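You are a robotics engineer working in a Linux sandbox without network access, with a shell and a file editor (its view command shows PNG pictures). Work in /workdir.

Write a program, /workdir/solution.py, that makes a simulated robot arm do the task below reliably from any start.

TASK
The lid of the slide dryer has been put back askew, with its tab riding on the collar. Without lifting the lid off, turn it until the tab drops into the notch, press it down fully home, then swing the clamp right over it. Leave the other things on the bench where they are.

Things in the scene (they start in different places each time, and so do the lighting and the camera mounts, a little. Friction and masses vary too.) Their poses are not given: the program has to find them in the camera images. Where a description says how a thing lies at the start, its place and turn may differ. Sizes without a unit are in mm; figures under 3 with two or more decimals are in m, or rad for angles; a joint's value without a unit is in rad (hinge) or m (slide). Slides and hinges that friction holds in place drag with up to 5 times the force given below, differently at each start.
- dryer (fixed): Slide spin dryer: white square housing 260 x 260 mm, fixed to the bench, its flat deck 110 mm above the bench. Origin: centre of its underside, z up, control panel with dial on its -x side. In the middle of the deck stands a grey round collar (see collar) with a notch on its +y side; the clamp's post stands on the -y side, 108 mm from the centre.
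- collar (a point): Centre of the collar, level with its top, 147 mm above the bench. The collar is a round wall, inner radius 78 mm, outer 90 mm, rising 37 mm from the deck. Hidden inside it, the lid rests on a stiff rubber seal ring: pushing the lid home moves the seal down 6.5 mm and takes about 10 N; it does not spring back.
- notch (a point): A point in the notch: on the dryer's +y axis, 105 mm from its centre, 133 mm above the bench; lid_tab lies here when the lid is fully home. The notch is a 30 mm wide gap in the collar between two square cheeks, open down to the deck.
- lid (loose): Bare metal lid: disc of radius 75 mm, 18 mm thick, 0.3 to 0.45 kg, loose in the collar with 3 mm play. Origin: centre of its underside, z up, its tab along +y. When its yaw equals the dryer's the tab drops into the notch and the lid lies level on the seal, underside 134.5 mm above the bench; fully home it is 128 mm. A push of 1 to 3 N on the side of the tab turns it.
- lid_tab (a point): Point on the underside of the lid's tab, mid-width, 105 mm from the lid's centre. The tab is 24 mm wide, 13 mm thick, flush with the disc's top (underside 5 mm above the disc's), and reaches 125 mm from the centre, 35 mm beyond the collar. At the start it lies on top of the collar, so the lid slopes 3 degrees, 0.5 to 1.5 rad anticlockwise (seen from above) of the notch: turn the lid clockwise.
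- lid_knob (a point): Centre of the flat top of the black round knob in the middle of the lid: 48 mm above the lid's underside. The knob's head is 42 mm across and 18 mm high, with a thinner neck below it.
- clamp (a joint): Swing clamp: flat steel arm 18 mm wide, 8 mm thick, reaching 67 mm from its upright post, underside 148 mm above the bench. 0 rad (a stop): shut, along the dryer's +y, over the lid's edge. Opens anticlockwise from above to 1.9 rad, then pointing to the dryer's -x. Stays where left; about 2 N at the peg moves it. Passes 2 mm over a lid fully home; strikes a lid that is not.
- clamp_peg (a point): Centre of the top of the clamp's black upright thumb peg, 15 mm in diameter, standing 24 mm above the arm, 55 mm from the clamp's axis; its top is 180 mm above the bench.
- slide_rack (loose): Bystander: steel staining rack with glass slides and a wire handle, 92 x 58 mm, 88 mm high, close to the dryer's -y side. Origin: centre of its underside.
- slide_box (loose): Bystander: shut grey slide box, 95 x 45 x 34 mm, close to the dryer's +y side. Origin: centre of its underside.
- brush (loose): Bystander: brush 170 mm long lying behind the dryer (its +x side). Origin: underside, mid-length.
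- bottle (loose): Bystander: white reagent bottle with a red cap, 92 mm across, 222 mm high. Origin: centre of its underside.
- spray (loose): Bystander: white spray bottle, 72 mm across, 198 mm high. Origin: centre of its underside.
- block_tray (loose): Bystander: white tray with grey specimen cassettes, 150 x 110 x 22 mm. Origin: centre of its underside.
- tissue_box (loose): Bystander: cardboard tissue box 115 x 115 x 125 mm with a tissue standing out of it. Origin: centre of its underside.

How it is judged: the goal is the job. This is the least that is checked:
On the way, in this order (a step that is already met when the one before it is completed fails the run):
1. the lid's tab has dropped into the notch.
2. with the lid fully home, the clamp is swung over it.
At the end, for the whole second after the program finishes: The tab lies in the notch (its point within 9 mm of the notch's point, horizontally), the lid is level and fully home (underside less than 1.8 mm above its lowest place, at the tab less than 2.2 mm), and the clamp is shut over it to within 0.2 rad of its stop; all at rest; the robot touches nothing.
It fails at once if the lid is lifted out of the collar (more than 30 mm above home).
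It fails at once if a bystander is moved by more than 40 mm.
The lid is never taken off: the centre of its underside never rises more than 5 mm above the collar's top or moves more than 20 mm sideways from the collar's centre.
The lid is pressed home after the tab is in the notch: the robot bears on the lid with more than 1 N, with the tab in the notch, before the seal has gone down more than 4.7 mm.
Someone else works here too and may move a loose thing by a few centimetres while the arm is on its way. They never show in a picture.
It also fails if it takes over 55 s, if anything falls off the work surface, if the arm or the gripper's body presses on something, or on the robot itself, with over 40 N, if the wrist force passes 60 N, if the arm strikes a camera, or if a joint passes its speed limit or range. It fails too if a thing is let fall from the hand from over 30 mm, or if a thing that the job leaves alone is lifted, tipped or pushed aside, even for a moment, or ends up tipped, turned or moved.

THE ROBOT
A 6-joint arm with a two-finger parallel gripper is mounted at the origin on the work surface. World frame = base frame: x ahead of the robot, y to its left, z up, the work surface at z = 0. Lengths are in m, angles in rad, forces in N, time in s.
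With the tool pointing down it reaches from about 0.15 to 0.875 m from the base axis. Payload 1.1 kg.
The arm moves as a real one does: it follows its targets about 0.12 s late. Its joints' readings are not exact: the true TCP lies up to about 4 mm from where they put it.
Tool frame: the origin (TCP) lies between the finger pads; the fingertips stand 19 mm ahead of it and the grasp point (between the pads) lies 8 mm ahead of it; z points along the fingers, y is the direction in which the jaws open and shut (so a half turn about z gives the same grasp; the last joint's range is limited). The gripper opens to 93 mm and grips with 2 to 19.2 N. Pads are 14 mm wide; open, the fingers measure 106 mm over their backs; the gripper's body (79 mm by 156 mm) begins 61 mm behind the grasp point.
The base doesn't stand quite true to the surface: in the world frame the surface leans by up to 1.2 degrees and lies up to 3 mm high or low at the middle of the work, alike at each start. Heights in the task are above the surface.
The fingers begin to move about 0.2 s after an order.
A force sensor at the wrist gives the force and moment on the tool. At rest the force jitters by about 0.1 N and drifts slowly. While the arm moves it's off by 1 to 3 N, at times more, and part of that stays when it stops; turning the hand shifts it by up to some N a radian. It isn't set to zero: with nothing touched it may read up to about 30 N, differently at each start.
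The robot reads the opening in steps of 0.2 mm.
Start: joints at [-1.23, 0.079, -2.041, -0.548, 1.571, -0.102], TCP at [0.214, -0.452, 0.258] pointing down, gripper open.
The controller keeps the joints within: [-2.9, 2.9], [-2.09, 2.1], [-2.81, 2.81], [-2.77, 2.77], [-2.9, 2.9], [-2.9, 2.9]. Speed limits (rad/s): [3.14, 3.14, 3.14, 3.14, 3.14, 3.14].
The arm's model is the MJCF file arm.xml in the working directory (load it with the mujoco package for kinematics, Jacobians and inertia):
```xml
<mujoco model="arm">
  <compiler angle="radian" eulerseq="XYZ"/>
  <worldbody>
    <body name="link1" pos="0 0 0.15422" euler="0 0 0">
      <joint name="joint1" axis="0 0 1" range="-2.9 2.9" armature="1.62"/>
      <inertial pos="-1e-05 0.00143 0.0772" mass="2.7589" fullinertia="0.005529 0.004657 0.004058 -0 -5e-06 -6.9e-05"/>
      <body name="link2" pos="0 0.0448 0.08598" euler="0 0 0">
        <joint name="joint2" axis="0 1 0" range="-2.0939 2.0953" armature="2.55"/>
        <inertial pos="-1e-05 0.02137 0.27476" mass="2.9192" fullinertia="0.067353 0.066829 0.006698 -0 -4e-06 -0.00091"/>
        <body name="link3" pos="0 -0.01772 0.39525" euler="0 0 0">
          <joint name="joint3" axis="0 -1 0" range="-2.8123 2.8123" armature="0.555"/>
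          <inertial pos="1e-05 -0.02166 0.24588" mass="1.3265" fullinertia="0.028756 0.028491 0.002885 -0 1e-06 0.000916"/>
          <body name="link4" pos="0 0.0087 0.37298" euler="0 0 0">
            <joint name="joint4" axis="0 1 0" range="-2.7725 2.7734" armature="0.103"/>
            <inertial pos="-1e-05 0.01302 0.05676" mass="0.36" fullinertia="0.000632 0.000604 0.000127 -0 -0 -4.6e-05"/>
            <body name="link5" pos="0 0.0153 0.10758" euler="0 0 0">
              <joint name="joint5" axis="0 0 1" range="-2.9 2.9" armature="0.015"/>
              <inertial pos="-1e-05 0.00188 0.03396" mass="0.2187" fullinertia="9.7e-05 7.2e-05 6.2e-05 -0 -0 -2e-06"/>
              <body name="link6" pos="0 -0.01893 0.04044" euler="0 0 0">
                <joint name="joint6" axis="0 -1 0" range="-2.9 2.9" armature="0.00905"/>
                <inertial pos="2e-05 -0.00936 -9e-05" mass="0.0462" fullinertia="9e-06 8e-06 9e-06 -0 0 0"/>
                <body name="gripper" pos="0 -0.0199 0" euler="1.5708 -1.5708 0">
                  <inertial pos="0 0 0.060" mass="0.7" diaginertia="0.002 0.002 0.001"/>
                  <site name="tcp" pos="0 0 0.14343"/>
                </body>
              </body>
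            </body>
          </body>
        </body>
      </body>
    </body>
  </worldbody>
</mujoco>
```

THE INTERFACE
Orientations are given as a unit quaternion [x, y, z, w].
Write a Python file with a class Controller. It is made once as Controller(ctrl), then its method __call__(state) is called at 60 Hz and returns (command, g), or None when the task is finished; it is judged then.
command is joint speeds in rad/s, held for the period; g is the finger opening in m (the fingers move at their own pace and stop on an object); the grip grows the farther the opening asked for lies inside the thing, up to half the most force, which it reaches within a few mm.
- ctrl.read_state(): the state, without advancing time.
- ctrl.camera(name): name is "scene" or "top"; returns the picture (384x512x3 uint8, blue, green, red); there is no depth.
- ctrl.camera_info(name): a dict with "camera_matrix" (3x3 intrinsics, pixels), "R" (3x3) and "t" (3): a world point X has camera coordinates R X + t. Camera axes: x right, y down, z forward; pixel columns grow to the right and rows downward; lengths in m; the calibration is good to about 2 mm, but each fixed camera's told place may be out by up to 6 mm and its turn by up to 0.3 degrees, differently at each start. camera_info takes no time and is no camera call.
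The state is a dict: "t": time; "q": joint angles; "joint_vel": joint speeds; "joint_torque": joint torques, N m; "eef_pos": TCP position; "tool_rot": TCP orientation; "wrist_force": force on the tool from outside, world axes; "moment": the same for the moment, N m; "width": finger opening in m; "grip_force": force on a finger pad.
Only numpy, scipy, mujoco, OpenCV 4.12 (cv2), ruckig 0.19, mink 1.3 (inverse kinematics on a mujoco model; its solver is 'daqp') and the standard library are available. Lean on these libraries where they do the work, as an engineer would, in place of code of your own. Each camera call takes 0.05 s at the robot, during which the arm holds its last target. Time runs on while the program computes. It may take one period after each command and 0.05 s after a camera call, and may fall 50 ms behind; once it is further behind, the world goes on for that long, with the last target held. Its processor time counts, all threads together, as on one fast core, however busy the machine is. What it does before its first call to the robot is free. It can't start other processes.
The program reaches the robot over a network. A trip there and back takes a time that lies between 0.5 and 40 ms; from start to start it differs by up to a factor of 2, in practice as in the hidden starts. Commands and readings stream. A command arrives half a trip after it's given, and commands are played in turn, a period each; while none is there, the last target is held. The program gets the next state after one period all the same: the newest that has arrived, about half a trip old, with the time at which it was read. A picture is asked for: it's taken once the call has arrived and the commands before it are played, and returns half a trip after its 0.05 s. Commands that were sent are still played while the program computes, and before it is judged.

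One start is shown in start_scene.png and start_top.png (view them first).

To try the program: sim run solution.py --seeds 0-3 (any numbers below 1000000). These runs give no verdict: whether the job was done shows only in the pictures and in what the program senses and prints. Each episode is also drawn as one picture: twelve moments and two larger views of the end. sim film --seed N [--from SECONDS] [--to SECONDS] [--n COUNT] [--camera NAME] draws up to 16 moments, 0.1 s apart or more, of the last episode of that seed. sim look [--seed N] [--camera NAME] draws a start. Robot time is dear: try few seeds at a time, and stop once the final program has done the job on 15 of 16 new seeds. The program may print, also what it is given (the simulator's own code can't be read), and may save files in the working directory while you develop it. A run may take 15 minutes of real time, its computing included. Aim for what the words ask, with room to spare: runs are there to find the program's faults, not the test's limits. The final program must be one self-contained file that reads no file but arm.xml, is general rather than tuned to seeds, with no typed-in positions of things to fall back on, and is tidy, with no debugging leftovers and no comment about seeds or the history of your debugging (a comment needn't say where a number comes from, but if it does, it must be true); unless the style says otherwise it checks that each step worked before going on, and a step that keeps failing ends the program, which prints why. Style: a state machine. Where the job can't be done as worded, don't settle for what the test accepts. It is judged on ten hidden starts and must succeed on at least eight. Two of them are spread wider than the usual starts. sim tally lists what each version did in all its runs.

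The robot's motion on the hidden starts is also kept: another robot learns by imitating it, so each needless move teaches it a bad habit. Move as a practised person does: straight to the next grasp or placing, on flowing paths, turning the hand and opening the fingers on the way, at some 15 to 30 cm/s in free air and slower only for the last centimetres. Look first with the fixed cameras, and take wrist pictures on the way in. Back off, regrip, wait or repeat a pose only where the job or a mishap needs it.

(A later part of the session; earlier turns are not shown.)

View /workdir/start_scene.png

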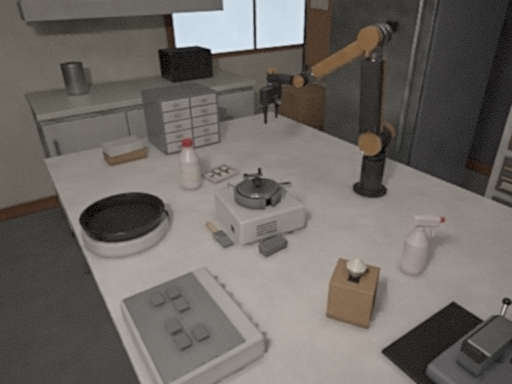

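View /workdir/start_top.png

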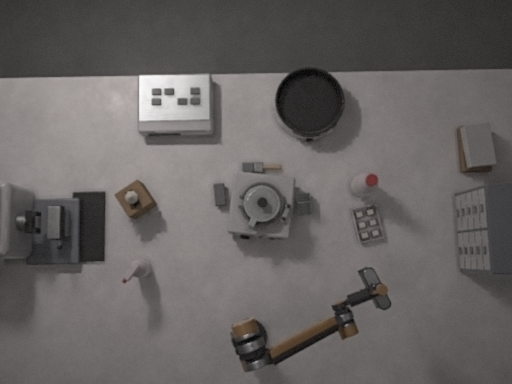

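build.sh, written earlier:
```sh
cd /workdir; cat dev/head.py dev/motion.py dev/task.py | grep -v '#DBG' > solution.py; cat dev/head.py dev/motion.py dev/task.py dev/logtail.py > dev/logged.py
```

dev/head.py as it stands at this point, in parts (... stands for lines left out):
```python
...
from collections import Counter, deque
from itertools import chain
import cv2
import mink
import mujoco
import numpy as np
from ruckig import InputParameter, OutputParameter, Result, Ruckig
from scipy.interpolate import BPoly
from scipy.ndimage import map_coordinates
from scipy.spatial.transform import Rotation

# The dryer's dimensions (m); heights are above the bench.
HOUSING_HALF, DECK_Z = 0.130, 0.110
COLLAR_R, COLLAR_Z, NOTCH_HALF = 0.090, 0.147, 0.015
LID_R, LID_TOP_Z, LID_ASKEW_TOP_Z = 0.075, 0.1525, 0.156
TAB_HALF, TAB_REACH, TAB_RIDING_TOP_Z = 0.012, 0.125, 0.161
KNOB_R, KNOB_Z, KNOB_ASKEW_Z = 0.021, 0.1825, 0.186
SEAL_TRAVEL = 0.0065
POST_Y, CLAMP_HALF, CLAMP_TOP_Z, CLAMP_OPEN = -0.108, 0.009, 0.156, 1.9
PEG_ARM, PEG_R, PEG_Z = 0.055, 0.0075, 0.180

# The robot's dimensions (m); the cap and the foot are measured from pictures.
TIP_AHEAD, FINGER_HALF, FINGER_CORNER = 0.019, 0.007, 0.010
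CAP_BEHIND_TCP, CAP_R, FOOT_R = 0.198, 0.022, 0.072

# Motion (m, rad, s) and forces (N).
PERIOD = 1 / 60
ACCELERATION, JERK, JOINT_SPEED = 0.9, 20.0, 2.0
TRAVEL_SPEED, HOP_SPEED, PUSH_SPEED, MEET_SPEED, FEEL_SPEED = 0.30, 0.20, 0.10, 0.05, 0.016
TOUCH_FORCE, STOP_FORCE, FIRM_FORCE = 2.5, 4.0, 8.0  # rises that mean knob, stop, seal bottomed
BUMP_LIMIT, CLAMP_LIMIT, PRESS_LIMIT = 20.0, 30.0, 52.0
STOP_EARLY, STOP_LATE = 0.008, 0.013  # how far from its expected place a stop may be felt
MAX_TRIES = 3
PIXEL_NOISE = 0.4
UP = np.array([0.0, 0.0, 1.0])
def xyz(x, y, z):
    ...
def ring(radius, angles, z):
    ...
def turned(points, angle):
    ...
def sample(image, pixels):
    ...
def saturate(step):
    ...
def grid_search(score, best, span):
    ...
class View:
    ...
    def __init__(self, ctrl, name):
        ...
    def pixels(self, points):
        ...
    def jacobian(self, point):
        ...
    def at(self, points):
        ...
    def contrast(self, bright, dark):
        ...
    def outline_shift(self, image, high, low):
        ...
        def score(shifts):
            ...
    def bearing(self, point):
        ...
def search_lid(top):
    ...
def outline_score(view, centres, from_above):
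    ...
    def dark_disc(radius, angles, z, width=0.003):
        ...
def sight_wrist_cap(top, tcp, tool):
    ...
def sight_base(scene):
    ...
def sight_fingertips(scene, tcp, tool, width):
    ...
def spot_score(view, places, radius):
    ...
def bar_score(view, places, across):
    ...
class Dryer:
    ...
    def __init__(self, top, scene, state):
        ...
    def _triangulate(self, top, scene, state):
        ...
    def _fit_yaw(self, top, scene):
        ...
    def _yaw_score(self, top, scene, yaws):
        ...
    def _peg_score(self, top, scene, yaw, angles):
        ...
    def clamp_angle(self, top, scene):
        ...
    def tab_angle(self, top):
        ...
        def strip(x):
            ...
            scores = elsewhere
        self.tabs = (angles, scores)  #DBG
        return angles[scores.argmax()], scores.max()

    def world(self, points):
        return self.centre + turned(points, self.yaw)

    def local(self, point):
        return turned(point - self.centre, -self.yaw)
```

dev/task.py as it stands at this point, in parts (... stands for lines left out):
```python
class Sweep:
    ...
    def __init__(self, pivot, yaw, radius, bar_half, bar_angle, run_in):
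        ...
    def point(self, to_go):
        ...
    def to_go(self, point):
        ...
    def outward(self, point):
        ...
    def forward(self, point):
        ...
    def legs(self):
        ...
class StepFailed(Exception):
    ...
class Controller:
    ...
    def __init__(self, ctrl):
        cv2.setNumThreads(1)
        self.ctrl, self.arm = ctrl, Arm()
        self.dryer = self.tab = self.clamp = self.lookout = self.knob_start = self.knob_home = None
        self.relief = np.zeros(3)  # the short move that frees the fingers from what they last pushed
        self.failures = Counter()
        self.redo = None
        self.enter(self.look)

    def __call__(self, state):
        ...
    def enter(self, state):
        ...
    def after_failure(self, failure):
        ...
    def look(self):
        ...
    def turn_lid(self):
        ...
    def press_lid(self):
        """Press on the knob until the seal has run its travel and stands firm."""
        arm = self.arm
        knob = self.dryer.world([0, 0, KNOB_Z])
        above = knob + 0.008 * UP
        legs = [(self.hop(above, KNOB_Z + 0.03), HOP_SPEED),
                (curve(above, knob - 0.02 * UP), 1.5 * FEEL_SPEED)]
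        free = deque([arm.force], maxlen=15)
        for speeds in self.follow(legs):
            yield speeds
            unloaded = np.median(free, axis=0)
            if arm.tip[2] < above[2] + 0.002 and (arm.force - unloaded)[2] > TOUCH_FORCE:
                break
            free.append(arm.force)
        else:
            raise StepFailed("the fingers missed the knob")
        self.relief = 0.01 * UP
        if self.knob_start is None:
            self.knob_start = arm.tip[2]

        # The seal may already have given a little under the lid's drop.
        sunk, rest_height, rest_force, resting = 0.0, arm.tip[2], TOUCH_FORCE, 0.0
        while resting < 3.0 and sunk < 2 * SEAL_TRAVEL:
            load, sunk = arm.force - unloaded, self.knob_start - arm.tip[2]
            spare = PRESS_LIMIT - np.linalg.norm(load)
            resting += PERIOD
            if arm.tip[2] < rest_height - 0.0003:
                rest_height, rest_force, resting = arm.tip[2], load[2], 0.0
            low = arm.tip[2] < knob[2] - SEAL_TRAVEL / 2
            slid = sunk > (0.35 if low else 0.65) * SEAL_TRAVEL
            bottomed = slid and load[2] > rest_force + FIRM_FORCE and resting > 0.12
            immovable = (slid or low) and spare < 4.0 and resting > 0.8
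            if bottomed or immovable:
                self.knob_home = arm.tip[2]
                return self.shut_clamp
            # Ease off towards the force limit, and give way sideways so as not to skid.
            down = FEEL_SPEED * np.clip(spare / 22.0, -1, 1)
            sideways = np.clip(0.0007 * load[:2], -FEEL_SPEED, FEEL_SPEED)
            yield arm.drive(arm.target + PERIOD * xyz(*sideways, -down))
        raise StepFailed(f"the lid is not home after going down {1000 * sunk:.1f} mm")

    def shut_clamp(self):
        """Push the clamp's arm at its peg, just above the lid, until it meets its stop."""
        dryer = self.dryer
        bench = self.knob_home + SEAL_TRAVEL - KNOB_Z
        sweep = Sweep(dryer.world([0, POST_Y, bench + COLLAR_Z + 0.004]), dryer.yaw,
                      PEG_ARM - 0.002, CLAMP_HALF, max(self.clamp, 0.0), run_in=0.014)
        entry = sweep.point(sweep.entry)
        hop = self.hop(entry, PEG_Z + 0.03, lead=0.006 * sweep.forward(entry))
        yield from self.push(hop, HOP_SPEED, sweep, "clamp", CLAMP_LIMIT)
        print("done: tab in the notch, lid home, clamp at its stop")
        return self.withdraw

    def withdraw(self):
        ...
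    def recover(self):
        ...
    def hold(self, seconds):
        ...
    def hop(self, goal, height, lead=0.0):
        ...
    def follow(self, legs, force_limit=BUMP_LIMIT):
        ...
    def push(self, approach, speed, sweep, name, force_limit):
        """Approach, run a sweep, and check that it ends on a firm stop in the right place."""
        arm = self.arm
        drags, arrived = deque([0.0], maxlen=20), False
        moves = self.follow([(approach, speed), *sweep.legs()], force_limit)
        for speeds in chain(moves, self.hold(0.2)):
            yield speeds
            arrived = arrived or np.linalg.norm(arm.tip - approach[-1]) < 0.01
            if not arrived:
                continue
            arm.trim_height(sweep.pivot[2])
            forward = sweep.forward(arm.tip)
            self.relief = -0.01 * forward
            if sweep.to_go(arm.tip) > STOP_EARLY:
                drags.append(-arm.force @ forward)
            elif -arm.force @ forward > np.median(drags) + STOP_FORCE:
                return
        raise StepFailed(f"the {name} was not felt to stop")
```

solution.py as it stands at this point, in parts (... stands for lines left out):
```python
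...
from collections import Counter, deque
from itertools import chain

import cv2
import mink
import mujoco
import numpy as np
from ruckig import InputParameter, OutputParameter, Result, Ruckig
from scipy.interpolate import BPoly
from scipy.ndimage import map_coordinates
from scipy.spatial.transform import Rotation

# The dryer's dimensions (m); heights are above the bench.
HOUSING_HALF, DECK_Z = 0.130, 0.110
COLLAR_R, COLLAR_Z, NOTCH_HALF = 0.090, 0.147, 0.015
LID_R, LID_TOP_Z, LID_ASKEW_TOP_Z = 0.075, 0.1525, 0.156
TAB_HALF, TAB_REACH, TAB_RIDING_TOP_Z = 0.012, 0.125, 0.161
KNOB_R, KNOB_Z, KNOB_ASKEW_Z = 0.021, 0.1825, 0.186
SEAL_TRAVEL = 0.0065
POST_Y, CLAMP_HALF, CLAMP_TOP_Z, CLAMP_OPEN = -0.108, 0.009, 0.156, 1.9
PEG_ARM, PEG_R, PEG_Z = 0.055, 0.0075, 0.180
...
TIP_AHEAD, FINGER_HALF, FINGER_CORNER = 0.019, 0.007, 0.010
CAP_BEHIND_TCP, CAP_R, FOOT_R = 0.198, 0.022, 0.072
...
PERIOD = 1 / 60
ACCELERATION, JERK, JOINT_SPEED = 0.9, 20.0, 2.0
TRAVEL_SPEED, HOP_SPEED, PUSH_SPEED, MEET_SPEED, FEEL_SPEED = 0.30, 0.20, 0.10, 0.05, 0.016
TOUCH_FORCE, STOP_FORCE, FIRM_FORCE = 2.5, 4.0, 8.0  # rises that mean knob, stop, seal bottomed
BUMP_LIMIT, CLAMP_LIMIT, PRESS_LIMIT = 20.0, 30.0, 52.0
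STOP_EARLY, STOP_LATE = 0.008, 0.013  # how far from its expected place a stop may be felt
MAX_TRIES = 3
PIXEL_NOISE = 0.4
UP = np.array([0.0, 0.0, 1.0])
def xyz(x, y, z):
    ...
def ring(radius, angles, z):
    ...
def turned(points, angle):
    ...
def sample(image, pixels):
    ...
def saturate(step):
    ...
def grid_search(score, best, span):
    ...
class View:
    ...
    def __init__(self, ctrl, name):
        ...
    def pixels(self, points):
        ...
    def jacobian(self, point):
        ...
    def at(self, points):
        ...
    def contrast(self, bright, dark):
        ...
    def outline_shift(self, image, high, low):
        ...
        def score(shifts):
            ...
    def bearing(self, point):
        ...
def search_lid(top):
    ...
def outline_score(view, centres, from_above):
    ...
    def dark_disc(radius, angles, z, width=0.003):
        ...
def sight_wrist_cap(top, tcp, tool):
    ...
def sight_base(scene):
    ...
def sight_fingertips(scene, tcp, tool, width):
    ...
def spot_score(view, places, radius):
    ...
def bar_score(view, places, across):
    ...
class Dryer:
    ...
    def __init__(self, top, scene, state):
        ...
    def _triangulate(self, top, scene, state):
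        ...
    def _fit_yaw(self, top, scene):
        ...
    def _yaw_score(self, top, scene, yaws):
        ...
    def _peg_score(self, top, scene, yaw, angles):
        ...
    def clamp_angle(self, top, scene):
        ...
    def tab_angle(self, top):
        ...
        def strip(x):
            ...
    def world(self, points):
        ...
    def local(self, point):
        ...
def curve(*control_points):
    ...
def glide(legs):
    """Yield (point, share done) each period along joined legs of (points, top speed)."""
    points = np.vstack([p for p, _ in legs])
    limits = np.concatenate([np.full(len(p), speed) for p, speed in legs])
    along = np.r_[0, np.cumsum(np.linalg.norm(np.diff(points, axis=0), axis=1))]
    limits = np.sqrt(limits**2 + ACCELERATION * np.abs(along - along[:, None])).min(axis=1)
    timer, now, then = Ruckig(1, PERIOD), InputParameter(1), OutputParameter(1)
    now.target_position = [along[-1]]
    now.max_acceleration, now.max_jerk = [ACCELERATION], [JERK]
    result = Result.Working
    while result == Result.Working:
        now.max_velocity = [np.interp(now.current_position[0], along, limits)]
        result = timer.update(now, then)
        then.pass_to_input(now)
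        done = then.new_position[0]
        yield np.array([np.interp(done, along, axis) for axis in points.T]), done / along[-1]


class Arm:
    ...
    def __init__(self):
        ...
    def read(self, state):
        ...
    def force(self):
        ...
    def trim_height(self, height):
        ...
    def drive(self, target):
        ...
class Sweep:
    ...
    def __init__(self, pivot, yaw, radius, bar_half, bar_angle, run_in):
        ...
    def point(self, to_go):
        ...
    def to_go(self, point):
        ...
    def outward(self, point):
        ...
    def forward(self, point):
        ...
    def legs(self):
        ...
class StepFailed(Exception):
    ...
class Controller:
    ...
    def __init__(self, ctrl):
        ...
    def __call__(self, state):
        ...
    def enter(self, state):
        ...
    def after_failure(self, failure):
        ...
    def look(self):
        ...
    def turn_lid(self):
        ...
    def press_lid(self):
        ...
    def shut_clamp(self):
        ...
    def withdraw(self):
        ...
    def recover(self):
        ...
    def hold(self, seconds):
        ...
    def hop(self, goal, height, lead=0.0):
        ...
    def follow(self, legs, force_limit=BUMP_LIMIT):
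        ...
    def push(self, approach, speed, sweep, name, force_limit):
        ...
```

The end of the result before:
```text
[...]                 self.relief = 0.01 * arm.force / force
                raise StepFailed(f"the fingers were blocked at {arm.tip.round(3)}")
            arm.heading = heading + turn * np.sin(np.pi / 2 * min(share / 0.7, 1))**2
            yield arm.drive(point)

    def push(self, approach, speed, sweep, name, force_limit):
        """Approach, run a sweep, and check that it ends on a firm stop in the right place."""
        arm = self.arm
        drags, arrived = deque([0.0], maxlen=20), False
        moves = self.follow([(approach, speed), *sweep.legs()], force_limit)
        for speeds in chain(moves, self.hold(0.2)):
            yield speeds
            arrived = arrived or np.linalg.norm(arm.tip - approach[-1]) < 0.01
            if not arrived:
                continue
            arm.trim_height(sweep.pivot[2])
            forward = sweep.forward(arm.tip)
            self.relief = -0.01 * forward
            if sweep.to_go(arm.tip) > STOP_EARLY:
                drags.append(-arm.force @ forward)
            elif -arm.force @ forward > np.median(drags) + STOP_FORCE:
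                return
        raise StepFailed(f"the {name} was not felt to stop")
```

```bash
cd /workdir; python - <<'E'
def edit(f,*pairs):
    s=open(f).read()
    for a,b in pairs:
        if a not in s: print('missing',a)
        s=s.replace(a,b)
    open(f,'w').write(s)
edit('dev/head.py',('LID_R, LID_TOP_Z, LID_ASKEW_TOP_Z = 0.075, 0.1525, 0.156','LID_R, LID_ASKEW_TOP_Z = 0.075, 0.156'),
 ('\n\n    def local(self, point):\n        return turned(point - self.centre, -self.yaw)\n','\n    def local(self, point):  #DBG\n        return turned(point - self.centre, -self.yaw)  #DBG\n'),
 ('are measured from pictures','are estimated from pictures'))
edit('dev/task.py',('''        print("done: tab in the notch, lid home, clamp at its stop")\n''',''),
 ('''STOP_FORCE:\n                return\n''','''STOP_FORCE:\n                print(f"{name} at its stop, {1000 * abs(to_go):.1f} mm from the expected place")\n                return\n'''),
 ('forward = sweep.forward(arm.tip)\n','forward, to_go = sweep.forward(arm.tip), sweep.to_go(arm.tip)\n'),('if sweep.to_go(arm.tip) > STOP','if to_go > STOP'),
 ('''                self.knob_home = arm.tip[2]\n                return''','''                self.knob_home = arm.tip[2]\n                print(f"lid home after going down {1000 * sunk:.1f} mm")\n                return'''),
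 ('# the short move that frees the fingers from what they last pushed','# the move that frees the fingers from what they last pushed'))
E
sh dev/build.sh
cat > dev/fuzz.py <<'E'
import sys,pickle,time; sys.path.insert(0,'.')
from solution import *
rng=np.random.default_rng(0); st=pickle.load(open('data/s0.pkl','rb'))['st']
class K(Controller):
    def push(s,ap,sp,sw,*a): s.legs=[(ap,sp),*sw.legs()]; s.sw=sw; yield 0
bad=0; E=[]; V=0; Q=[]
for i in range(500):
    c=K(None); a=c.arm; a.read(st); D=c.dryer=Dryer.__new__(Dryer); D.centre=xyz(rng.uniform(.42,.76),rng.uniform(-.3,.3),0); D.yaw=rng.uniform(-.9,.9); c.tab=rng.uniform(.3,1.7); c.clamp=rng.uniform(.9,1.9); c.knob_home=.176
    def go(legs):
        global bad,V
        try:
            if i<60:
                for v in c.follow(legs): V=max(V,abs(v).max()); Q.append(a.model.q); E.append(np.linalg.norm(a.model.get_transform_frame_to_world('tcp','site').translation()-a.target-.019*UP))
            else:
                P=list(glide(legs)); u=np.array([p[1] for p in P]); assert abs(u[-1]-1)<1e-6 and np.diff(u).min()>-1e-9
        except Exception as e: bad+=1; print(i,repr(e)[:200])
    next(c.turn_lid()); go(c.legs); a.tip=a.target=c.legs[-1][0][-1]; c.relief=-.01*c.sw.forward(a.tip)
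    k=D.world([0,0,KNOB_Z+.008]); go([(c.hop(k,KNOB_Z+.03),.2),(curve(k,k-.028*UP),.024)]); a.tip=a.target=k-.028*UP; c.relief=.01*UP
    next(c.shut_clamp()); go(c.legs); t=c.legs[-1][0][-1]; f=t+rng.normal(0,.005,3); go([(curve(t,f,f,f+.06*UP),.2)])
print(bad,max(E),V,np.min(Q,0).round(2),np.max(Q,0).round(2))
E
python dev/fuzz.py
```

```text
61 AssertionError()
62 AssertionError()
62 AssertionError()
64 AssertionError()
64 AssertionError()
65 AssertionError()
66 AssertionError()
66 AssertionError()
67 AssertionError()
67 AssertionError()
68 AssertionError()
68 AssertionError()
69 AssertionError()
70 AssertionError()
71 AssertionError()
72 AssertionError()
72 AssertionError()
73 AssertionError()
74 AssertionError()
75 AssertionError()
75 AssertionError()
76 AssertionError()
76 AssertionError()
77 AssertionError()
77 AssertionError()
78 AssertionError()
78 AssertionError()
79 AssertionError()
81 AssertionError()
81 AssertionError()
82 AssertionError()
83 AssertionError()
83 AssertionError()
84 AssertionError()
85 AssertionError()
86 AssertionError()
87 AssertionError()
87 AssertionError()
88 AssertionError()
88 AssertionError()
89 AssertionError()
90 AssertionError()
91 AssertionError()
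93 AssertionError()
94 AssertionError()
95 AssertionError()
95 AssertionError()
96 AssertionError()
96 AssertionError()
97 AssertionError()
99 AssertionError()
99 AssertionError()
100 AssertionError()
100 AssertionError()
101 AssertionError()
102 AssertionError()
102 AssertionError()
103 AssertionError()
103 AssertionError()
104 AssertionError()
104 AssertionError()
105 AssertionError()
105 AssertionError()
106 AssertionError()
107 AssertionError()
107 AssertionError()
108 AssertionError()
110 AssertionError()
110 AssertionError()
111 AssertionError()
112 AssertionError()
112 AssertionError()
113 AssertionError()
113 AssertionError()
114 AssertionError()
114 AssertionError()
115 AssertionError()
116 AssertionError()
117 AssertionError()
117 AssertionError()
118 AssertionError()
119 AssertionError()
120 AssertionError()
120 AssertionError()
122 AssertionError()
122 AssertionError()
123 AssertionError()
123 AssertionError()
124 AssertionError()
125 AssertionError()
125 AssertionError()
126 AssertionError()
127 AssertionError()
127 AssertionError()
128 AssertionError()
128 AssertionError()
129 AssertionError()
129 AssertionError()
130 AssertionError()
130 AssertionError()
131 AssertionError()
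132 AssertionError()
133 AssertionError()
134 AssertionError()
134 AssertionError()
135 AssertionError()
135 AssertionError()
136 AssertionError()
136 AssertionError()
137 AssertionError()
137 AssertionError()
138 AssertionError()
138 AssertionError()
139 AssertionError()
140 AssertionError()
140 AssertionError()
141 AssertionError()
143 AssertionError()
143 AssertionError()
144 AssertionError()
146 AssertionError()
146 AssertionError()
148 AssertionError()
149 AssertionError()
150 AssertionError()
150 AssertionError()
151 AssertionError()
152 AssertionError()
152 AssertionError()
153 AssertionError()
153 AssertionError()
154 AssertionError()
154 AssertionError()
155 AssertionError()
155 AssertionError()
156 AssertionError()
158 AssertionError()
159 AssertionError()
159 AssertionError()
160 AssertionError()
161 AssertionError()
162 AssertionError()
163 AssertionError()
164 AssertionError()
165 AssertionError()
166 AssertionError()
167 AssertionError()
167 AssertionError()
168 AssertionError()
169 AssertionError()
170 AssertionError()
171 AssertionError()
171 AssertionError()
172 AssertionError()
172 AssertionError()
173 AssertionError()
174 AssertionError()
175 AssertionError()
176 AssertionError()
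176 AssertionError()
177 AssertionError()
178 AssertionError()
179 AssertionError()
179 AssertionError()
180 AssertionError()
181 AssertionError()
181 AssertionError()
183 AssertionError()
184 AssertionError()
184 AssertionError()
185 AssertionError()
186 AssertionError()
186 AssertionError()
187 AssertionError()
188 AssertionError()
188 AssertionError()
189 AssertionError()
190 AssertionError()
191 AssertionError()
191 AssertionError()
192 AssertionError()
192 AssertionError()
193 AssertionError()
194 AssertionError()
194 AssertionError()
195 AssertionError()
196 AssertionError()
197 AssertionError()
197 AssertionError()
199 AssertionError()
201 AssertionError()
201 AssertionError()
202 AssertionError()
202 AssertionError()
203 AssertionError()
203 AssertionError()
204 AssertionError()
205 AssertionError()
205 AssertionError()
206 AssertionError()
208 AssertionError()
209 AssertionError()
210 AssertionError()
211 AssertionError()
213 AssertionError()
213 AssertionError()
214 AssertionError()
215 AssertionError()
215 AssertionError()
218 AssertionError()
219 AssertionError()
220 AssertionError()
220 AssertionError()
221 AssertionError()
222 AssertionError()
222 AssertionError()
223 AssertionError()
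224 AssertionError()
224 AssertionError()
225 AssertionError()
226 AssertionError()
226 AssertionError()
227 AssertionError()
227 AssertionError()
228 AssertionError()
229 AssertionError()
229 AssertionError()
230 AssertionError()
231 AssertionError()
231 AssertionError()
232 AssertionError()
233 AssertionError()
233 AssertionError()
234 AssertionError()
235 AssertionError()
235 AssertionError()
236 AssertionError()
236 AssertionError()
237 AssertionError()
238 AssertionError()
239 AssertionError()
239 AssertionError()
240 AssertionError()
241 AssertionError()
243 AssertionError()
244 AssertionError()
245 AssertionError()
245 AssertionError()
246 AssertionError()
246 AssertionError()
247 AssertionError()
248 AssertionError()
249 AssertionError()
250 AssertionError()
251 AssertionError()
252 AssertionError()
253 AssertionError()
253 AssertionError()
254 AssertionError()
254 AssertionError()
255 AssertionError()
255 AssertionError()
256 AssertionError()
257 AssertionError()
258 AssertionError()
259 AssertionError()
260 AssertionError()
260 AssertionError()
261 AssertionError()
261 AssertionError()
262 AssertionError()
262 AssertionError()
263 AssertionError()
264 AssertionError()
265 AssertionError()
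265 AssertionError()
266 AssertionError()
267 AssertionError()
268 AssertionError()
269 AssertionError()
269 AssertionError()
270 AssertionError()
270 AssertionError()
271 AssertionError()
271 AssertionError()
272 AssertionError()
274 AssertionError()
275 AssertionError()
277 AssertionError()
277 AssertionError()
278 AssertionError()
278 AssertionError()
280 AssertionError()
282 AssertionError()
282 AssertionError()
283 AssertionError()
284 AssertionError()
286 AssertionError()
286 AssertionError()
287 AssertionError()
287 AssertionError()
288 AssertionError()
288 AssertionError()
289 AssertionError()
290 AssertionError()
290 AssertionError()
291 AssertionError()
292 AssertionError()
293 AssertionError()
294 AssertionError()
295 AssertionError()
296 AssertionError()
297 AssertionError()
298 AssertionError()
298 AssertionError()
299 AssertionError()
300 AssertionError()
301 AssertionError()
302 AssertionError()
303 AssertionError()
304 AssertionError()
305 AssertionError()
305 AssertionError()
306 AssertionError()
307 AssertionError()
308 AssertionError()
308 AssertionError()
309 AssertionError()
310 AssertionError()
311 AssertionError()
311 AssertionError()
313 AssertionError()
314 AssertionError()
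315 AssertionError()
316 AssertionError()
316 AssertionError()
318 AssertionError()
319 AssertionError()
319 AssertionError()
320 AssertionError()
321 AssertionError()
322 AssertionError()
322 AssertionError()
325 AssertionError()
325 AssertionError()
326 AssertionError()
327 AssertionError()
327 AssertionError()
329 AssertionError()
329 AssertionError()
331 AssertionError()
331 AssertionError()
332 AssertionError()
333 AssertionError()
333 AssertionError()
335 AssertionError()
336 AssertionError()
336 AssertionError()
337 AssertionError()
338 AssertionError()
338 AssertionError()
339 AssertionError()
339 AssertionError()
340 AssertionError()
342 AssertionError()
343 AssertionError()
343 AssertionError()
344 AssertionError()
344 AssertionError()
345 AssertionError()
346 AssertionError()
346 AssertionError()
347 AssertionError()
347 AssertionError()
349 AssertionError()
349 AssertionError()
350 AssertionError()
350 AssertionError()
351 AssertionError()
351 AssertionError()
353 AssertionError()
354 AssertionError()
356 AssertionError()
358 AssertionError()
360 AssertionError()
361 AssertionError()
363 AssertionError()
363 AssertionError()
364 AssertionError()
366 AssertionError()
366 AssertionError()
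367 AssertionError()
367 AssertionError()
370 AssertionError()
370 AssertionError()
371 AssertionError()
372 AssertionError()
372 AssertionError()
373 AssertionError()
374 AssertionError()
374 AssertionError()
375 AssertionError()
376 AssertionError()
377 AssertionError()
377 AssertionError()
378 AssertionError()
379 AssertionError()
380 AssertionError()
381 AssertionError()
381 AssertionError()
382 AssertionError()
383 AssertionError()
383 AssertionError()
384 AssertionError()
385 AssertionError()
386 AssertionError()
387 AssertionError()
388 AssertionError()
388 AssertionError()
389 AssertionError()
389 AssertionError()
390 AssertionError()
390 AssertionError()
391 AssertionError()
391 AssertionError()
392 AssertionError()
392 AssertionError()
393 AssertionError()
394 AssertionError()
394 AssertionError()
395 AssertionError()
395 AssertionError()
396 AssertionError()
396 AssertionError()
397 AssertionError()
398 AssertionError()
399 AssertionError()
400 AssertionError()
401 AssertionError()
401 AssertionError()
402 AssertionError()
402 AssertionError()
403 AssertionError()
404 AssertionError()
404 AssertionError()
405 AssertionError()
406 AssertionError()
407 AssertionError()
407 AssertionError()
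408 AssertionError()
408 AssertionError()
409 AssertionError()
410 AssertionError()
410 AssertionError()
411 AssertionError()
412 AssertionError()
412 AssertionError()
413 AssertionError()
413 AssertionError()
415 AssertionError()
415 AssertionError()
416 AssertionError()
416 AssertionError()
417 AssertionError()
417 AssertionError()
418 AssertionError()
418 AssertionError()
419 AssertionError()
419 AssertionError()
421 AssertionError()
422 AssertionError()
423 AssertionError()
424 AssertionError()
424 AssertionError()
425 AssertionError()
426 AssertionError()
427 AssertionError()
427 AssertionError()
428 AssertionError()
428 AssertionError()
429 AssertionError()
429 AssertionError()
430 AssertionError()
430 AssertionError()
431 AssertionError()
432 AssertionError()
434 AssertionError()
435 AssertionError()
435 AssertionError()
436 AssertionError()
437 AssertionError()
437 AssertionError()
438 AssertionError()
439 AssertionError()
440 AssertionError()
440 AssertionError()
441 AssertionError()
442 AssertionError()
442 AssertionError()
443 AssertionError()
445 AssertionError()
446 AssertionError()
446 AssertionError()
447 AssertionError()
447 AssertionError()
449 AssertionError()
451 AssertionError()
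451 AssertionError()
452 AssertionError()
452 AssertionError()
453 AssertionError()
454 AssertionError()
454 AssertionError()
455 AssertionError()
456 AssertionError()
456 AssertionError()
457 AssertionError()
457 AssertionError()
458 AssertionError()
458 AssertionError()
459 AssertionError()
460 AssertionError()
460 AssertionError()
461 AssertionError()
461 AssertionError()
462 AssertionError()
463 AssertionError()
463 AssertionError()
464 AssertionError()
465 AssertionError()
465 AssertionError()
466 AssertionError()
466 AssertionError()
467 AssertionError()
468 AssertionError()
469 AssertionError()
470 AssertionError()
472 AssertionError()
472 AssertionError()
473 AssertionError()
474 AssertionError()
475 AssertionError()
476 AssertionError()
477 AssertionError()
477 AssertionError()
478 AssertionError()
478 AssertionError()
479 AssertionError()
480 AssertionError()
481 AssertionError()
481 AssertionError()
482 AssertionError()
482 AssertionError()
483 AssertionError()
484 AssertionError()
485 AssertionError()
486 AssertionError()
486 AssertionError()
487 AssertionError()
487 AssertionError()
488 AssertionError()
489 AssertionError()
489 AssertionError()
490 AssertionError()
491 AssertionError()
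491 AssertionError()
492 AssertionError()
492 AssertionError()
493 AssertionError()
494 AssertionError()
495 AssertionError()
496 AssertionError()
496 AssertionError()
497 AssertionError()
499 AssertionError()
575 0.0004486579973101761 2.0000000000000004 [-1.23 -0.68 -2.61 -0.91  1.57 -1.52] [ 0.65  0.99 -0.81 -0.19  1.57  1.34]
```

```bash
cd /workdir; python - <<'E'
s=open('dev/motion.py').read()
a=s.index('    limits = np.sqrt'); b=s.index('        yield np.array([np.interp')
s=s[:a]+'''    limits[-1] = 0.005
    limits = np.sqrt(limits**2 + ACCELERATION * np.abs(along - along[:, None])).min(axis=1)
    timer, now, then = Ruckig(1, PERIOD), InputParameter(1), OutputParameter(1)
    now.control_interface = ControlInterface.Velocity
    now.max_acceleration, now.max_jerk = [ACCELERATION], [JERK]
    done = 0.0
    while done < along[-1]:
        ahead = done + 2 * PERIOD * now.current_velocity[0]
        now.target_velocity = [np.interp(ahead, along, limits)]
        timer.update(now, then)
        then.pass_to_input(now)
        done = min(then.new_position[0], along[-1])
'''+s[b:]
open('dev/motion.py','w').write(s)
E
sed -i 's/import InputParameter, OutputParameter, Result, Ruckig/import ControlInterface, InputParameter, OutputParameter, Ruckig/' dev/head.py; sh dev/build.sh; python dev/fuzz.py | tail -4; grep -n "DBG\|dbg\|seed" solution.py; awk 'length>100' solution.py; md5sum solution.py; sim run solution.py --seeds 1000-1003
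```

```text
0 0.0004486579973101761 2.0000000000000004 [-1.23 -0.68 -2.61 -0.91  1.57 -1.52] [ 0.65  0.99 -0.81 -0.19  1.57  1.34]
b908d5d615d14f9e8b1e4e023e0380c9  solution.py
seed 1000: ran (12.68 s)
  peaks (forces smoothed over 0.04 s; joint_speed as a share of its limit): {'wrist_N': 27.58, 'joint_speed': 0.27}
  printed:
    tab at its stop, 1.4 mm from the expected place
    lid home after going down 5.1 mm
    clamp at its stop, 1.7 mm from the expected place
seed 1001: ran (11.06 s)
  peaks (forces smoothed over 0.04 s; joint_speed as a share of its limit): {'wrist_N': 30.26, 'joint_speed': 0.37}
  printed:
    tab at its stop, 1.3 mm from the expected place
    lid home after going down 5.4 mm
    clamp at its stop, 1.8 mm from the expected place
seed 1002: ran (12.29 s)
  peaks (forces smoothed over 0.04 s; joint_speed as a share of its limit): {'wrist_N': 38.17, 'joint_speed': 0.25}
  printed:
    tab at its stop, 4.5 mm from the expected place
    lid home after going down 4.7 mm
    clamp at its stop, 0.5 mm from the expected place
seed 1003: ran (12.52 s)
  peaks (forces smoothed over 0.04 s; joint_speed as a share of its limit): {'wrist_N': 30.78, 'joint_speed': 0.21}
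  printed:
    tab at its stop, 3.8 mm from the expected place
    lid home after going down 5.4 mm
    clamp at its stop, 0.5 mm from the expected place
seed 1000 drawn, picture: /workdir/pics/film_34_1000.png
seed 1001 drawn, picture: /workdir/pics/film_34_1001.png
seed 1002 drawn, picture: /workdir/pics/film_34_1002.png
seed 1003 drawn, picture: /workdir/pics/film_34_1003.png
4 run
```

```bash
cd /workdir; sim run solution.py --seeds 1004-1009 | grep -v "drawn\|printed" | sed 's/(forces.*limit)//'
```

```bash
cd /workdir; f=$(sim film --seed 1002 --from 3.6 --to 11.1 --n 16 --camera scene | grep -o '/workdir.*png'); echo $f; python -c "
import cv2;im=cv2.imread('$f');print(im.shape);cv2.imwrite('/tmp/F.png',im)"
```

View /tmp/F.png

```text
seed 1004: ran (11.98 s)
  peaks : {'wrist_N': 34.57, 'joint_speed': 0.25}
    tab at its stop, 3.9 mm from the expected place
    lid home after going down 4.2 mm
    clamp at its stop, 2.0 mm from the expected place
seed 1005: ran (12.44 s)
  peaks : {'wrist_N': 31.4, 'joint_speed': 0.28}
    tab at its stop, 4.6 mm from the expected place
    lid home after going down 4.3 mm
    clamp at its stop, 1.8 mm from the expected place
seed 1006: ran (12.58 s)
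  peaks : {'wrist_N': 28.24, 'joint_speed': 0.25}
    tab at its stop, 3.2 mm from the expected place
    lid home after going down 5.4 mm
    clamp at its stop, 1.4 mm from the expected place
seed 1007: ran (12.13 s)
  peaks : {'wrist_N': 29.88, 'joint_speed': 0.27}
    tab at its stop, 3.2 mm from the expected place
    lid home after going down 4.4 mm
    clamp at its stop, 0.1 mm from the expected place
seed 1008: ran (11.79 s)
  peaks : {'wrist_N': 27.69, 'joint_speed': 0.28}
    tab at its stop, 3.1 mm from the expected place
    lid home after going down 5.5 mm
    clamp at its stop, 1.6 mm from the expected place
seed 1009: ran (12.15 s)
  peaks : {'wrist_N': 29.25, 'joint_speed': 0.27}
    tab at its stop, 2.7 mm from the expected place
    lid home after going down 4.3 mm
    clamp at its stop, 2.1 mm from the expected place
6 run
```

```text
/workdir/pics/part_0_1002.png
(900, 1200, 3)
```

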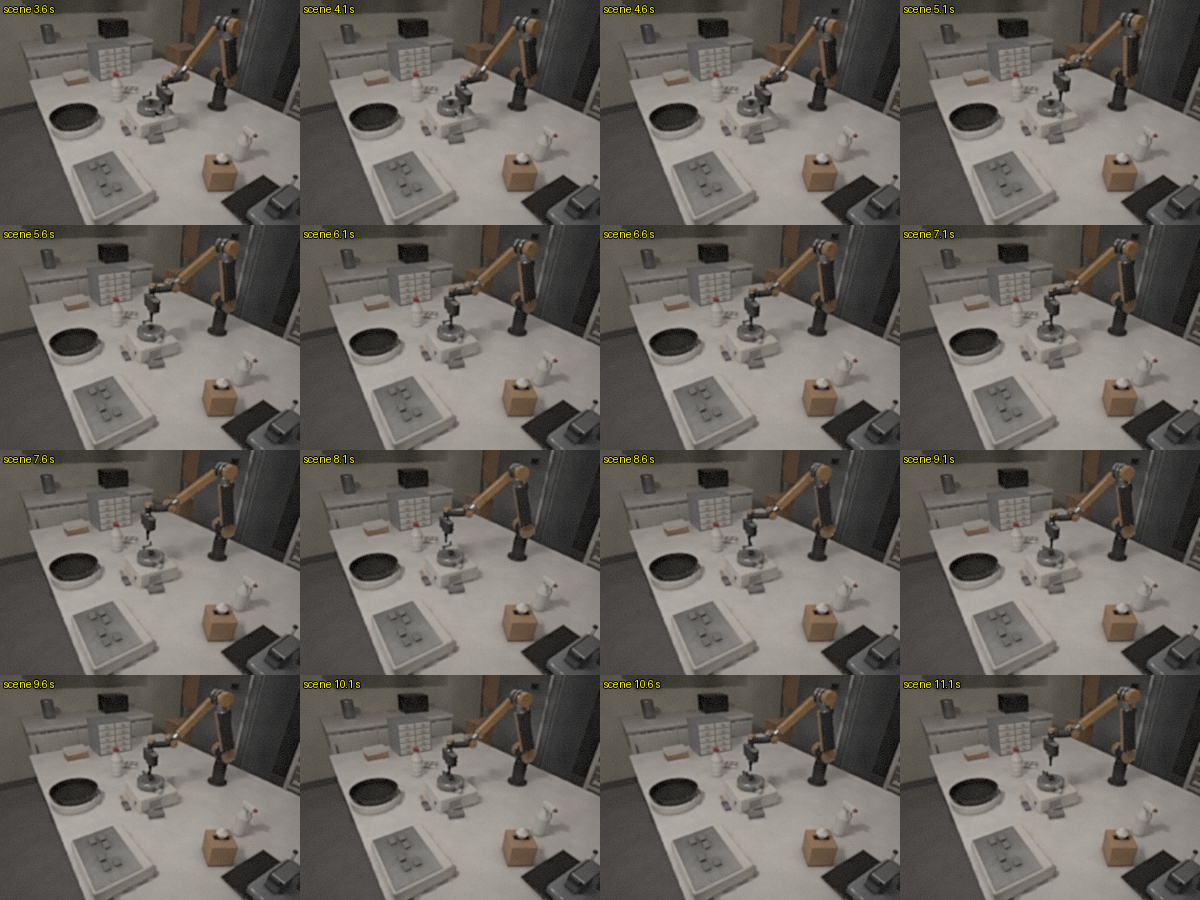

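```bash
cd /workdir; mkdir -p data/final; cp pics/film_*_100?.png data/final/; (cat dev/logged.py; echo "FIRM_FORCE=99") > dev/hard.py; sim run dev/hard.py --seeds 1004 | grep -v drawn; python - <<'E'
import pickle,numpy as np,glob,os
np.set_printoptions(precision=2,suppress=True,linewidth=150)
d=pickle.load(open(max(glob.glob('data/r*.pkl'),key=os.path.getmtime),'rb'));L=d['L'];N=np.array(d['N'])
j=np.where(N=='press_lid')[0][0]; print(L[j-45:j+30:3][:,[0,4,5,6,7,8,9]])
i=np.where((N=='press_lid')&(L[:,6]<184)&(abs(L[:,5])<5))[0];print(L[i[:150:6]][:,[0,3,6,7,8,9]])
E
```

```text
seed 1004: ran (14.18 s)
  peaks (forces smoothed over 0.04 s; joint_speed as a share of its limit): {'wrist_N': 48.33, 'joint_speed': 0.25}
  printed:
    id 61703 [ 0.551 -0.067  0.   ] yaw -0.11 tab 1.05 clamp 1.27 chi 4.6
    tab at its stop, 3.9 mm from the expected place
      turn_lid ends t=4.59 [-15.1 110.  139. ] 
    lid home after going down 4.5 mm
      press_lid ends t=8.97 [9.000e-01 1.000e-01 1.753e+02] sunk 4.5
    clamp at its stop, 2.0 mm from the expected place
      shut_clamp ends t=12.06 [-17.1 -60.3 149.7] 
      withdraw ends t=12.88 [-25.9 -63.1 210.6] 
1 run
[[  3.84 -27.26 107.5  138.87  -1.26  -1.27  -0.01]
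 [  3.89 -26.3  107.75 138.9   -1.51  -1.17  -0.26]
 [  3.94 -25.51 107.95 138.95  -1.54  -0.96  -0.43]
 [  3.99 -24.73 108.16 139.    -1.4   -0.81  -0.99]
 [  4.04 -23.93 108.43 139.07  -1.41  -0.33  -0.66]
 [  4.09 -22.92 108.88 139.31  -1.12   0.59  -0.26]
 [  4.14 -21.81 109.17 139.65  -1.05   0.06  -0.21]
 [  4.19 -21.18 109.28 139.58  -2.51   0.12   0.99]
 [  4.24 -20.39 109.39 139.59  -2.34   0.1    1.1 ]
 [  4.29 -19.55 109.49 139.59  -2.47  -0.22   1.16]
 [  4.34 -18.7  109.59 139.59  -2.3    0.24   1.88]
 [  4.39 -17.83 109.69 139.58  -2.47   0.22   2.15]
 [  4.44 -17.   109.8  139.56  -2.84   0.21   2.54]
 [  4.49 -16.24 109.89 139.46  -3.03   0.13   2.46]
 [  4.54 -15.51 109.96 139.34  -2.8   -0.05   2.64]
 [  4.59 -15.11 110.01 139.02  -7.91  -0.83   5.98]
 [  4.64 -15.08 110.03 138.48 -10.1   -1.04   6.34]
 [  4.69 -15.08 110.04 138.   -10.17  -1.26   5.84]
 [  4.74 -15.12 110.04 137.89  -7.7   -0.75   4.16]
 [  4.79 -15.59 110.04 138.19   0.83   0.26  -0.29]
 [  4.84 -17.69 109.84 139.89   0.26   0.4   -0.76]
 [  4.89 -20.49 109.57 144.24  -0.14   1.15  -1.9 ]
 [  4.94 -22.43 109.39 151.57  -0.98   0.82  -1.2 ]
 [  4.99 -23.62 109.09 160.53  -0.69   1.01  -0.46]
 [  5.04 -23.82 108.34 170.52  -0.19   0.24   0.26]]
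[[  6.28 180.29 183.69   0.04   0.71   0.04]
 [  6.38 177.89 181.18   0.43   1.09  -0.57]
 [  6.47 175.89 179.27  -4.75   1.15   5.54]
 [  6.58 174.29 177.51  -4.65   1.47   5.58]
 [  6.67 172.69 175.98  -3.73   1.31   5.21]
 [  6.78 171.09 175.65 -12.26   2.28  15.63]
 [  6.88 169.49 175.57 -16.63   2.8   22.41]
 [  6.97 168.06 175.48 -21.87   3.02  30.52]
 [  7.08 167.2  175.43 -20.99   3.06  33.46]
 [  7.17 166.12 175.47 -14.44   2.57  30.49]
 [  7.28 164.72 175.47 -10.86   2.18  30.24]
 [  7.38 163.39 175.44 -12.25   2.34  33.88]
 [  7.47 162.35 175.4  -13.34   2.11  37.15]
 [  7.58 161.48 175.39 -12.2    2.01  38.37]
 [  7.67 160.61 175.39 -10.22   2.1   38.51]
 [  7.78 159.75 175.38  -9.25   2.07  39.26]
 [  7.88 158.95 175.36  -9.13   1.74  40.9 ]
 [  7.97 158.27 175.35  -8.51   1.8   42.18]
 [  8.07 157.63 175.35  -7.7    1.56  42.66]
 [  8.18 157.02 175.34  -6.99   1.71  43.46]
 [  8.28 156.47 175.33  -6.41   2.1   44.39]
 [  8.38 155.97 175.32  -6.03   1.7   44.71]
 [  8.47 155.5  175.32  -5.56   1.79  45.5 ]
 [  8.57 155.07 175.31  -4.84   1.66  46.32]
 [  8.68 154.69 175.31  -4.74   1.79  46.68]]
```

```bash
cd /workdir; md5sum solution.py; sim run solution.py --seeds 1010-1015 | grep -v "drawn\|printed" | sed 's/(forces.*limit)//'; cp pics/film_*_101?.png data/final/; python - <<'E'
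import cv2,glob,numpy as np
O=[]
for s in range(1000,1016):
    im=cv2.imread(glob.glob(f'data/final/film_*_{s}.png')[0])
    t=cv2.resize(im[810:1000,205:405],(300,285),interpolation=cv2.INTER_CUBIC); c=cv2.resize(im[845:985,825:997],(350,285),interpolation=cv2.INTER_CUBIC)
    o=cv2.convertScaleAbs(np.hstack([t,c]),alpha=1.35); cv2.putText(o,str(s),(2,16),0,.6,(0,0,255),2); O.append(o)
O+=[O[0]*0]*2
cv2.imwrite('/tmp/E.png',np.vstack([np.hstack(O[i:i+3]) for i in range(0,18,3)]))
E
sim tally
```

View /tmp/E.png

```text
b908d5d615d14f9e8b1e4e023e0380c9  solution.py
seed 1010: ran (12.08 s)
  peaks : {'wrist_N': 30.18, 'joint_speed': 0.25}
    tab at its stop, 3.0 mm from the expected place
    lid home after going down 5.1 mm
    clamp at its stop, 1.1 mm from the expected place
seed 1011: ran (12.84 s)
  peaks : {'wrist_N': 31.38, 'joint_speed': 0.25}
    tab at its stop, 1.2 mm from the expected place
    lid home after going down 5.0 mm
    clamp at its stop, 2.4 mm from the expected place
seed 1012: ran (12.09 s)
  peaks : {'wrist_N': 38.56, 'joint_speed': 0.27}
    tab at its stop, 3.5 mm from the expected place
    lid home after going down 5.4 mm
    clamp at its stop, 1.6 mm from the expected place
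seed 1013: ran (12.35 s)
  peaks : {'wrist_N': 31.96, 'joint_speed': 0.22}
    tab at its stop, 1.8 mm from the expected place
    lid home after going down 5.9 mm
    clamp at its stop, 1.5 mm from the expected place
seed 1014: ran (12.05 s)
  peaks : {'wrist_N': 25.41, 'joint_speed': 0.29}
    tab at its stop, 1.0 mm from the expected place
    lid home after going down 5.3 mm
    clamp at its stop, 3.6 mm from the expected place
seed 1015: ran (12.55 s)
  peaks : {'wrist_N': 31.81, 'joint_speed': 0.27}
    tab at its stop, 2.9 mm from the expected place
    lid home after going down 4.7 mm
    clamp at its stop, 1.5 mm from the expected place
6 run
version 1, dev/cap.py: 8 runs, on seeds 0-7; peak wrist force 0 N, highest fall 0 mm, largest shift of a thing to be left alone 0 mm
version 2, dev/probe.py: 5 runs, on seeds 1-2,5-7; peak wrist force 24 N, highest fall 0 mm, largest shift of a thing to be left alone 0 mm
version 3, dev/logged.py: 3 runs, on seeds 0-2; peak wrist force 38 N, highest fall 0 mm, largest shift of a thing to be left alone 0 mm
version 4, dev/logged.py: 4 runs, on seeds 7-10; peak wrist force 34 N, highest fall 0 mm, largest shift of a thing to be left alone 0 mm
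version 5, dev/fault.py: 1 runs, on seeds 6; peak wrist force 48 N, highest fall 0 mm, largest shift of a thing to be left alone 0 mm
version 6, dev/cap.py: 8 runs, on seeds 20,26,30,35,39,50,52-53; peak wrist force 0 N, highest fall 0 mm, largest shift of a thing to be left alone 0 mm
version 7, dev/fault.py: 1 runs, on seeds 50; peak wrist force 49 N, highest fall 0 mm, largest shift of a thing to be left alone 0 mm
version 8, solution.py as it stands: 16 runs, on seeds 1000-1015; peak wrist force 39 N, highest fall 0 mm, largest shift of a thing to be left alone 0 mm
version 9, dev/hard.py: 1 runs, on seeds 1004; peak wrist force 48 N, highest fall 0 mm, largest shift of a thing to be left alone 0 mm
```

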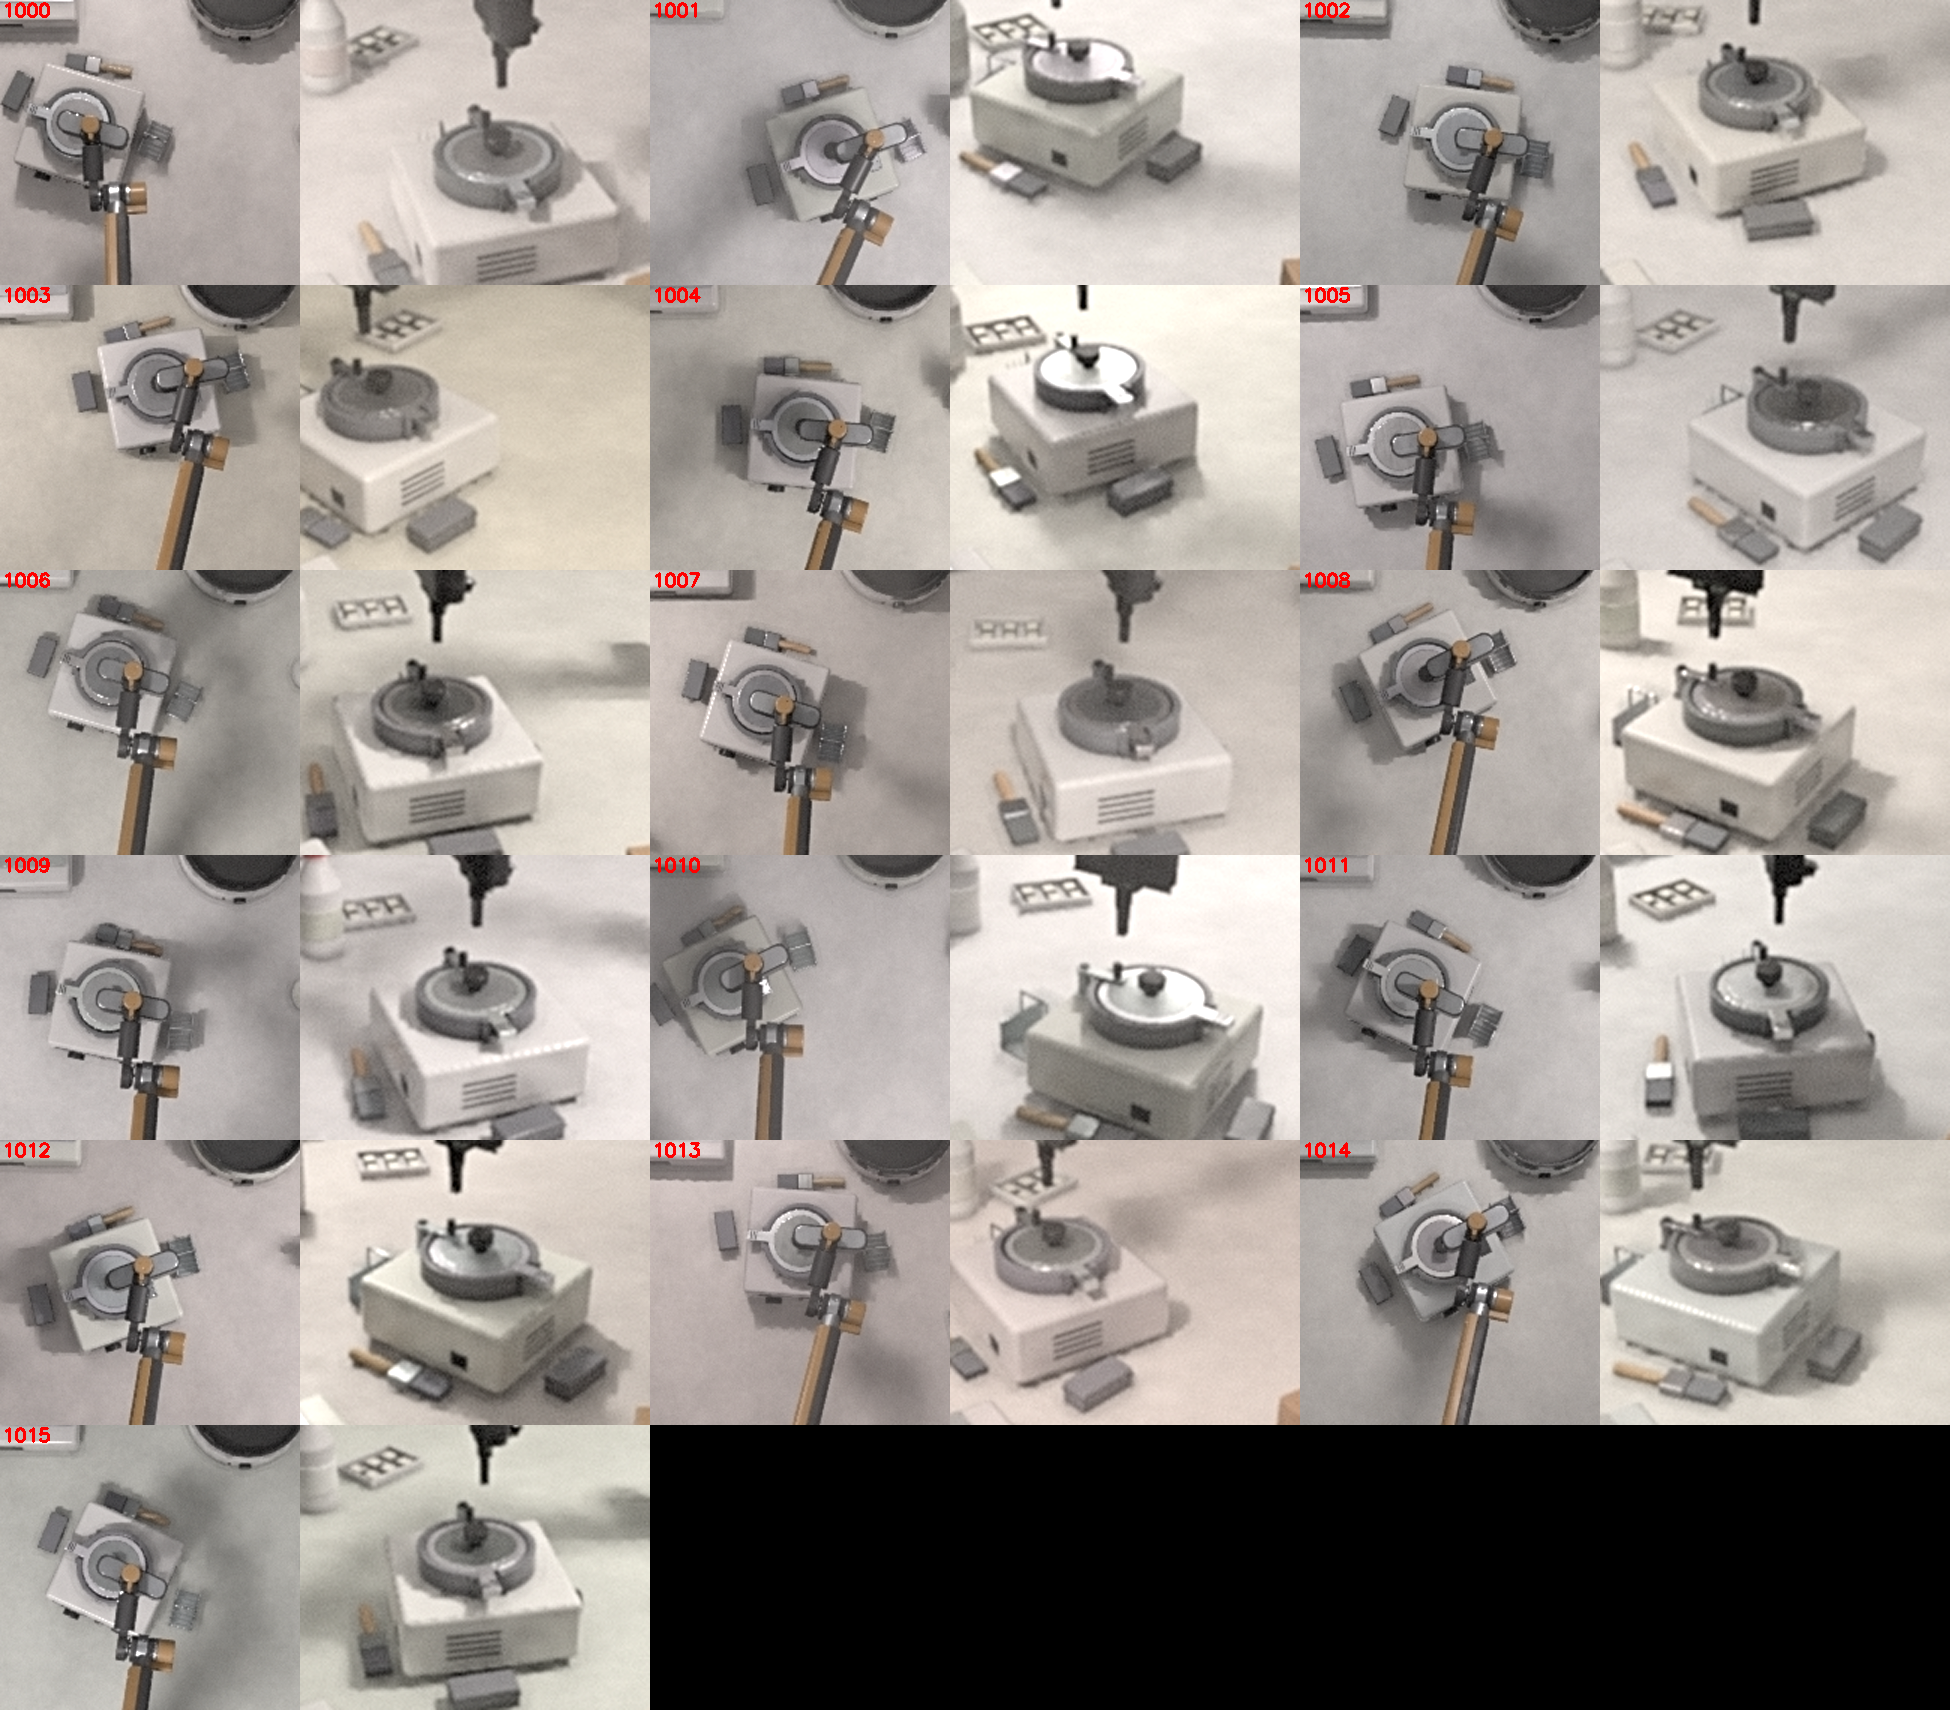

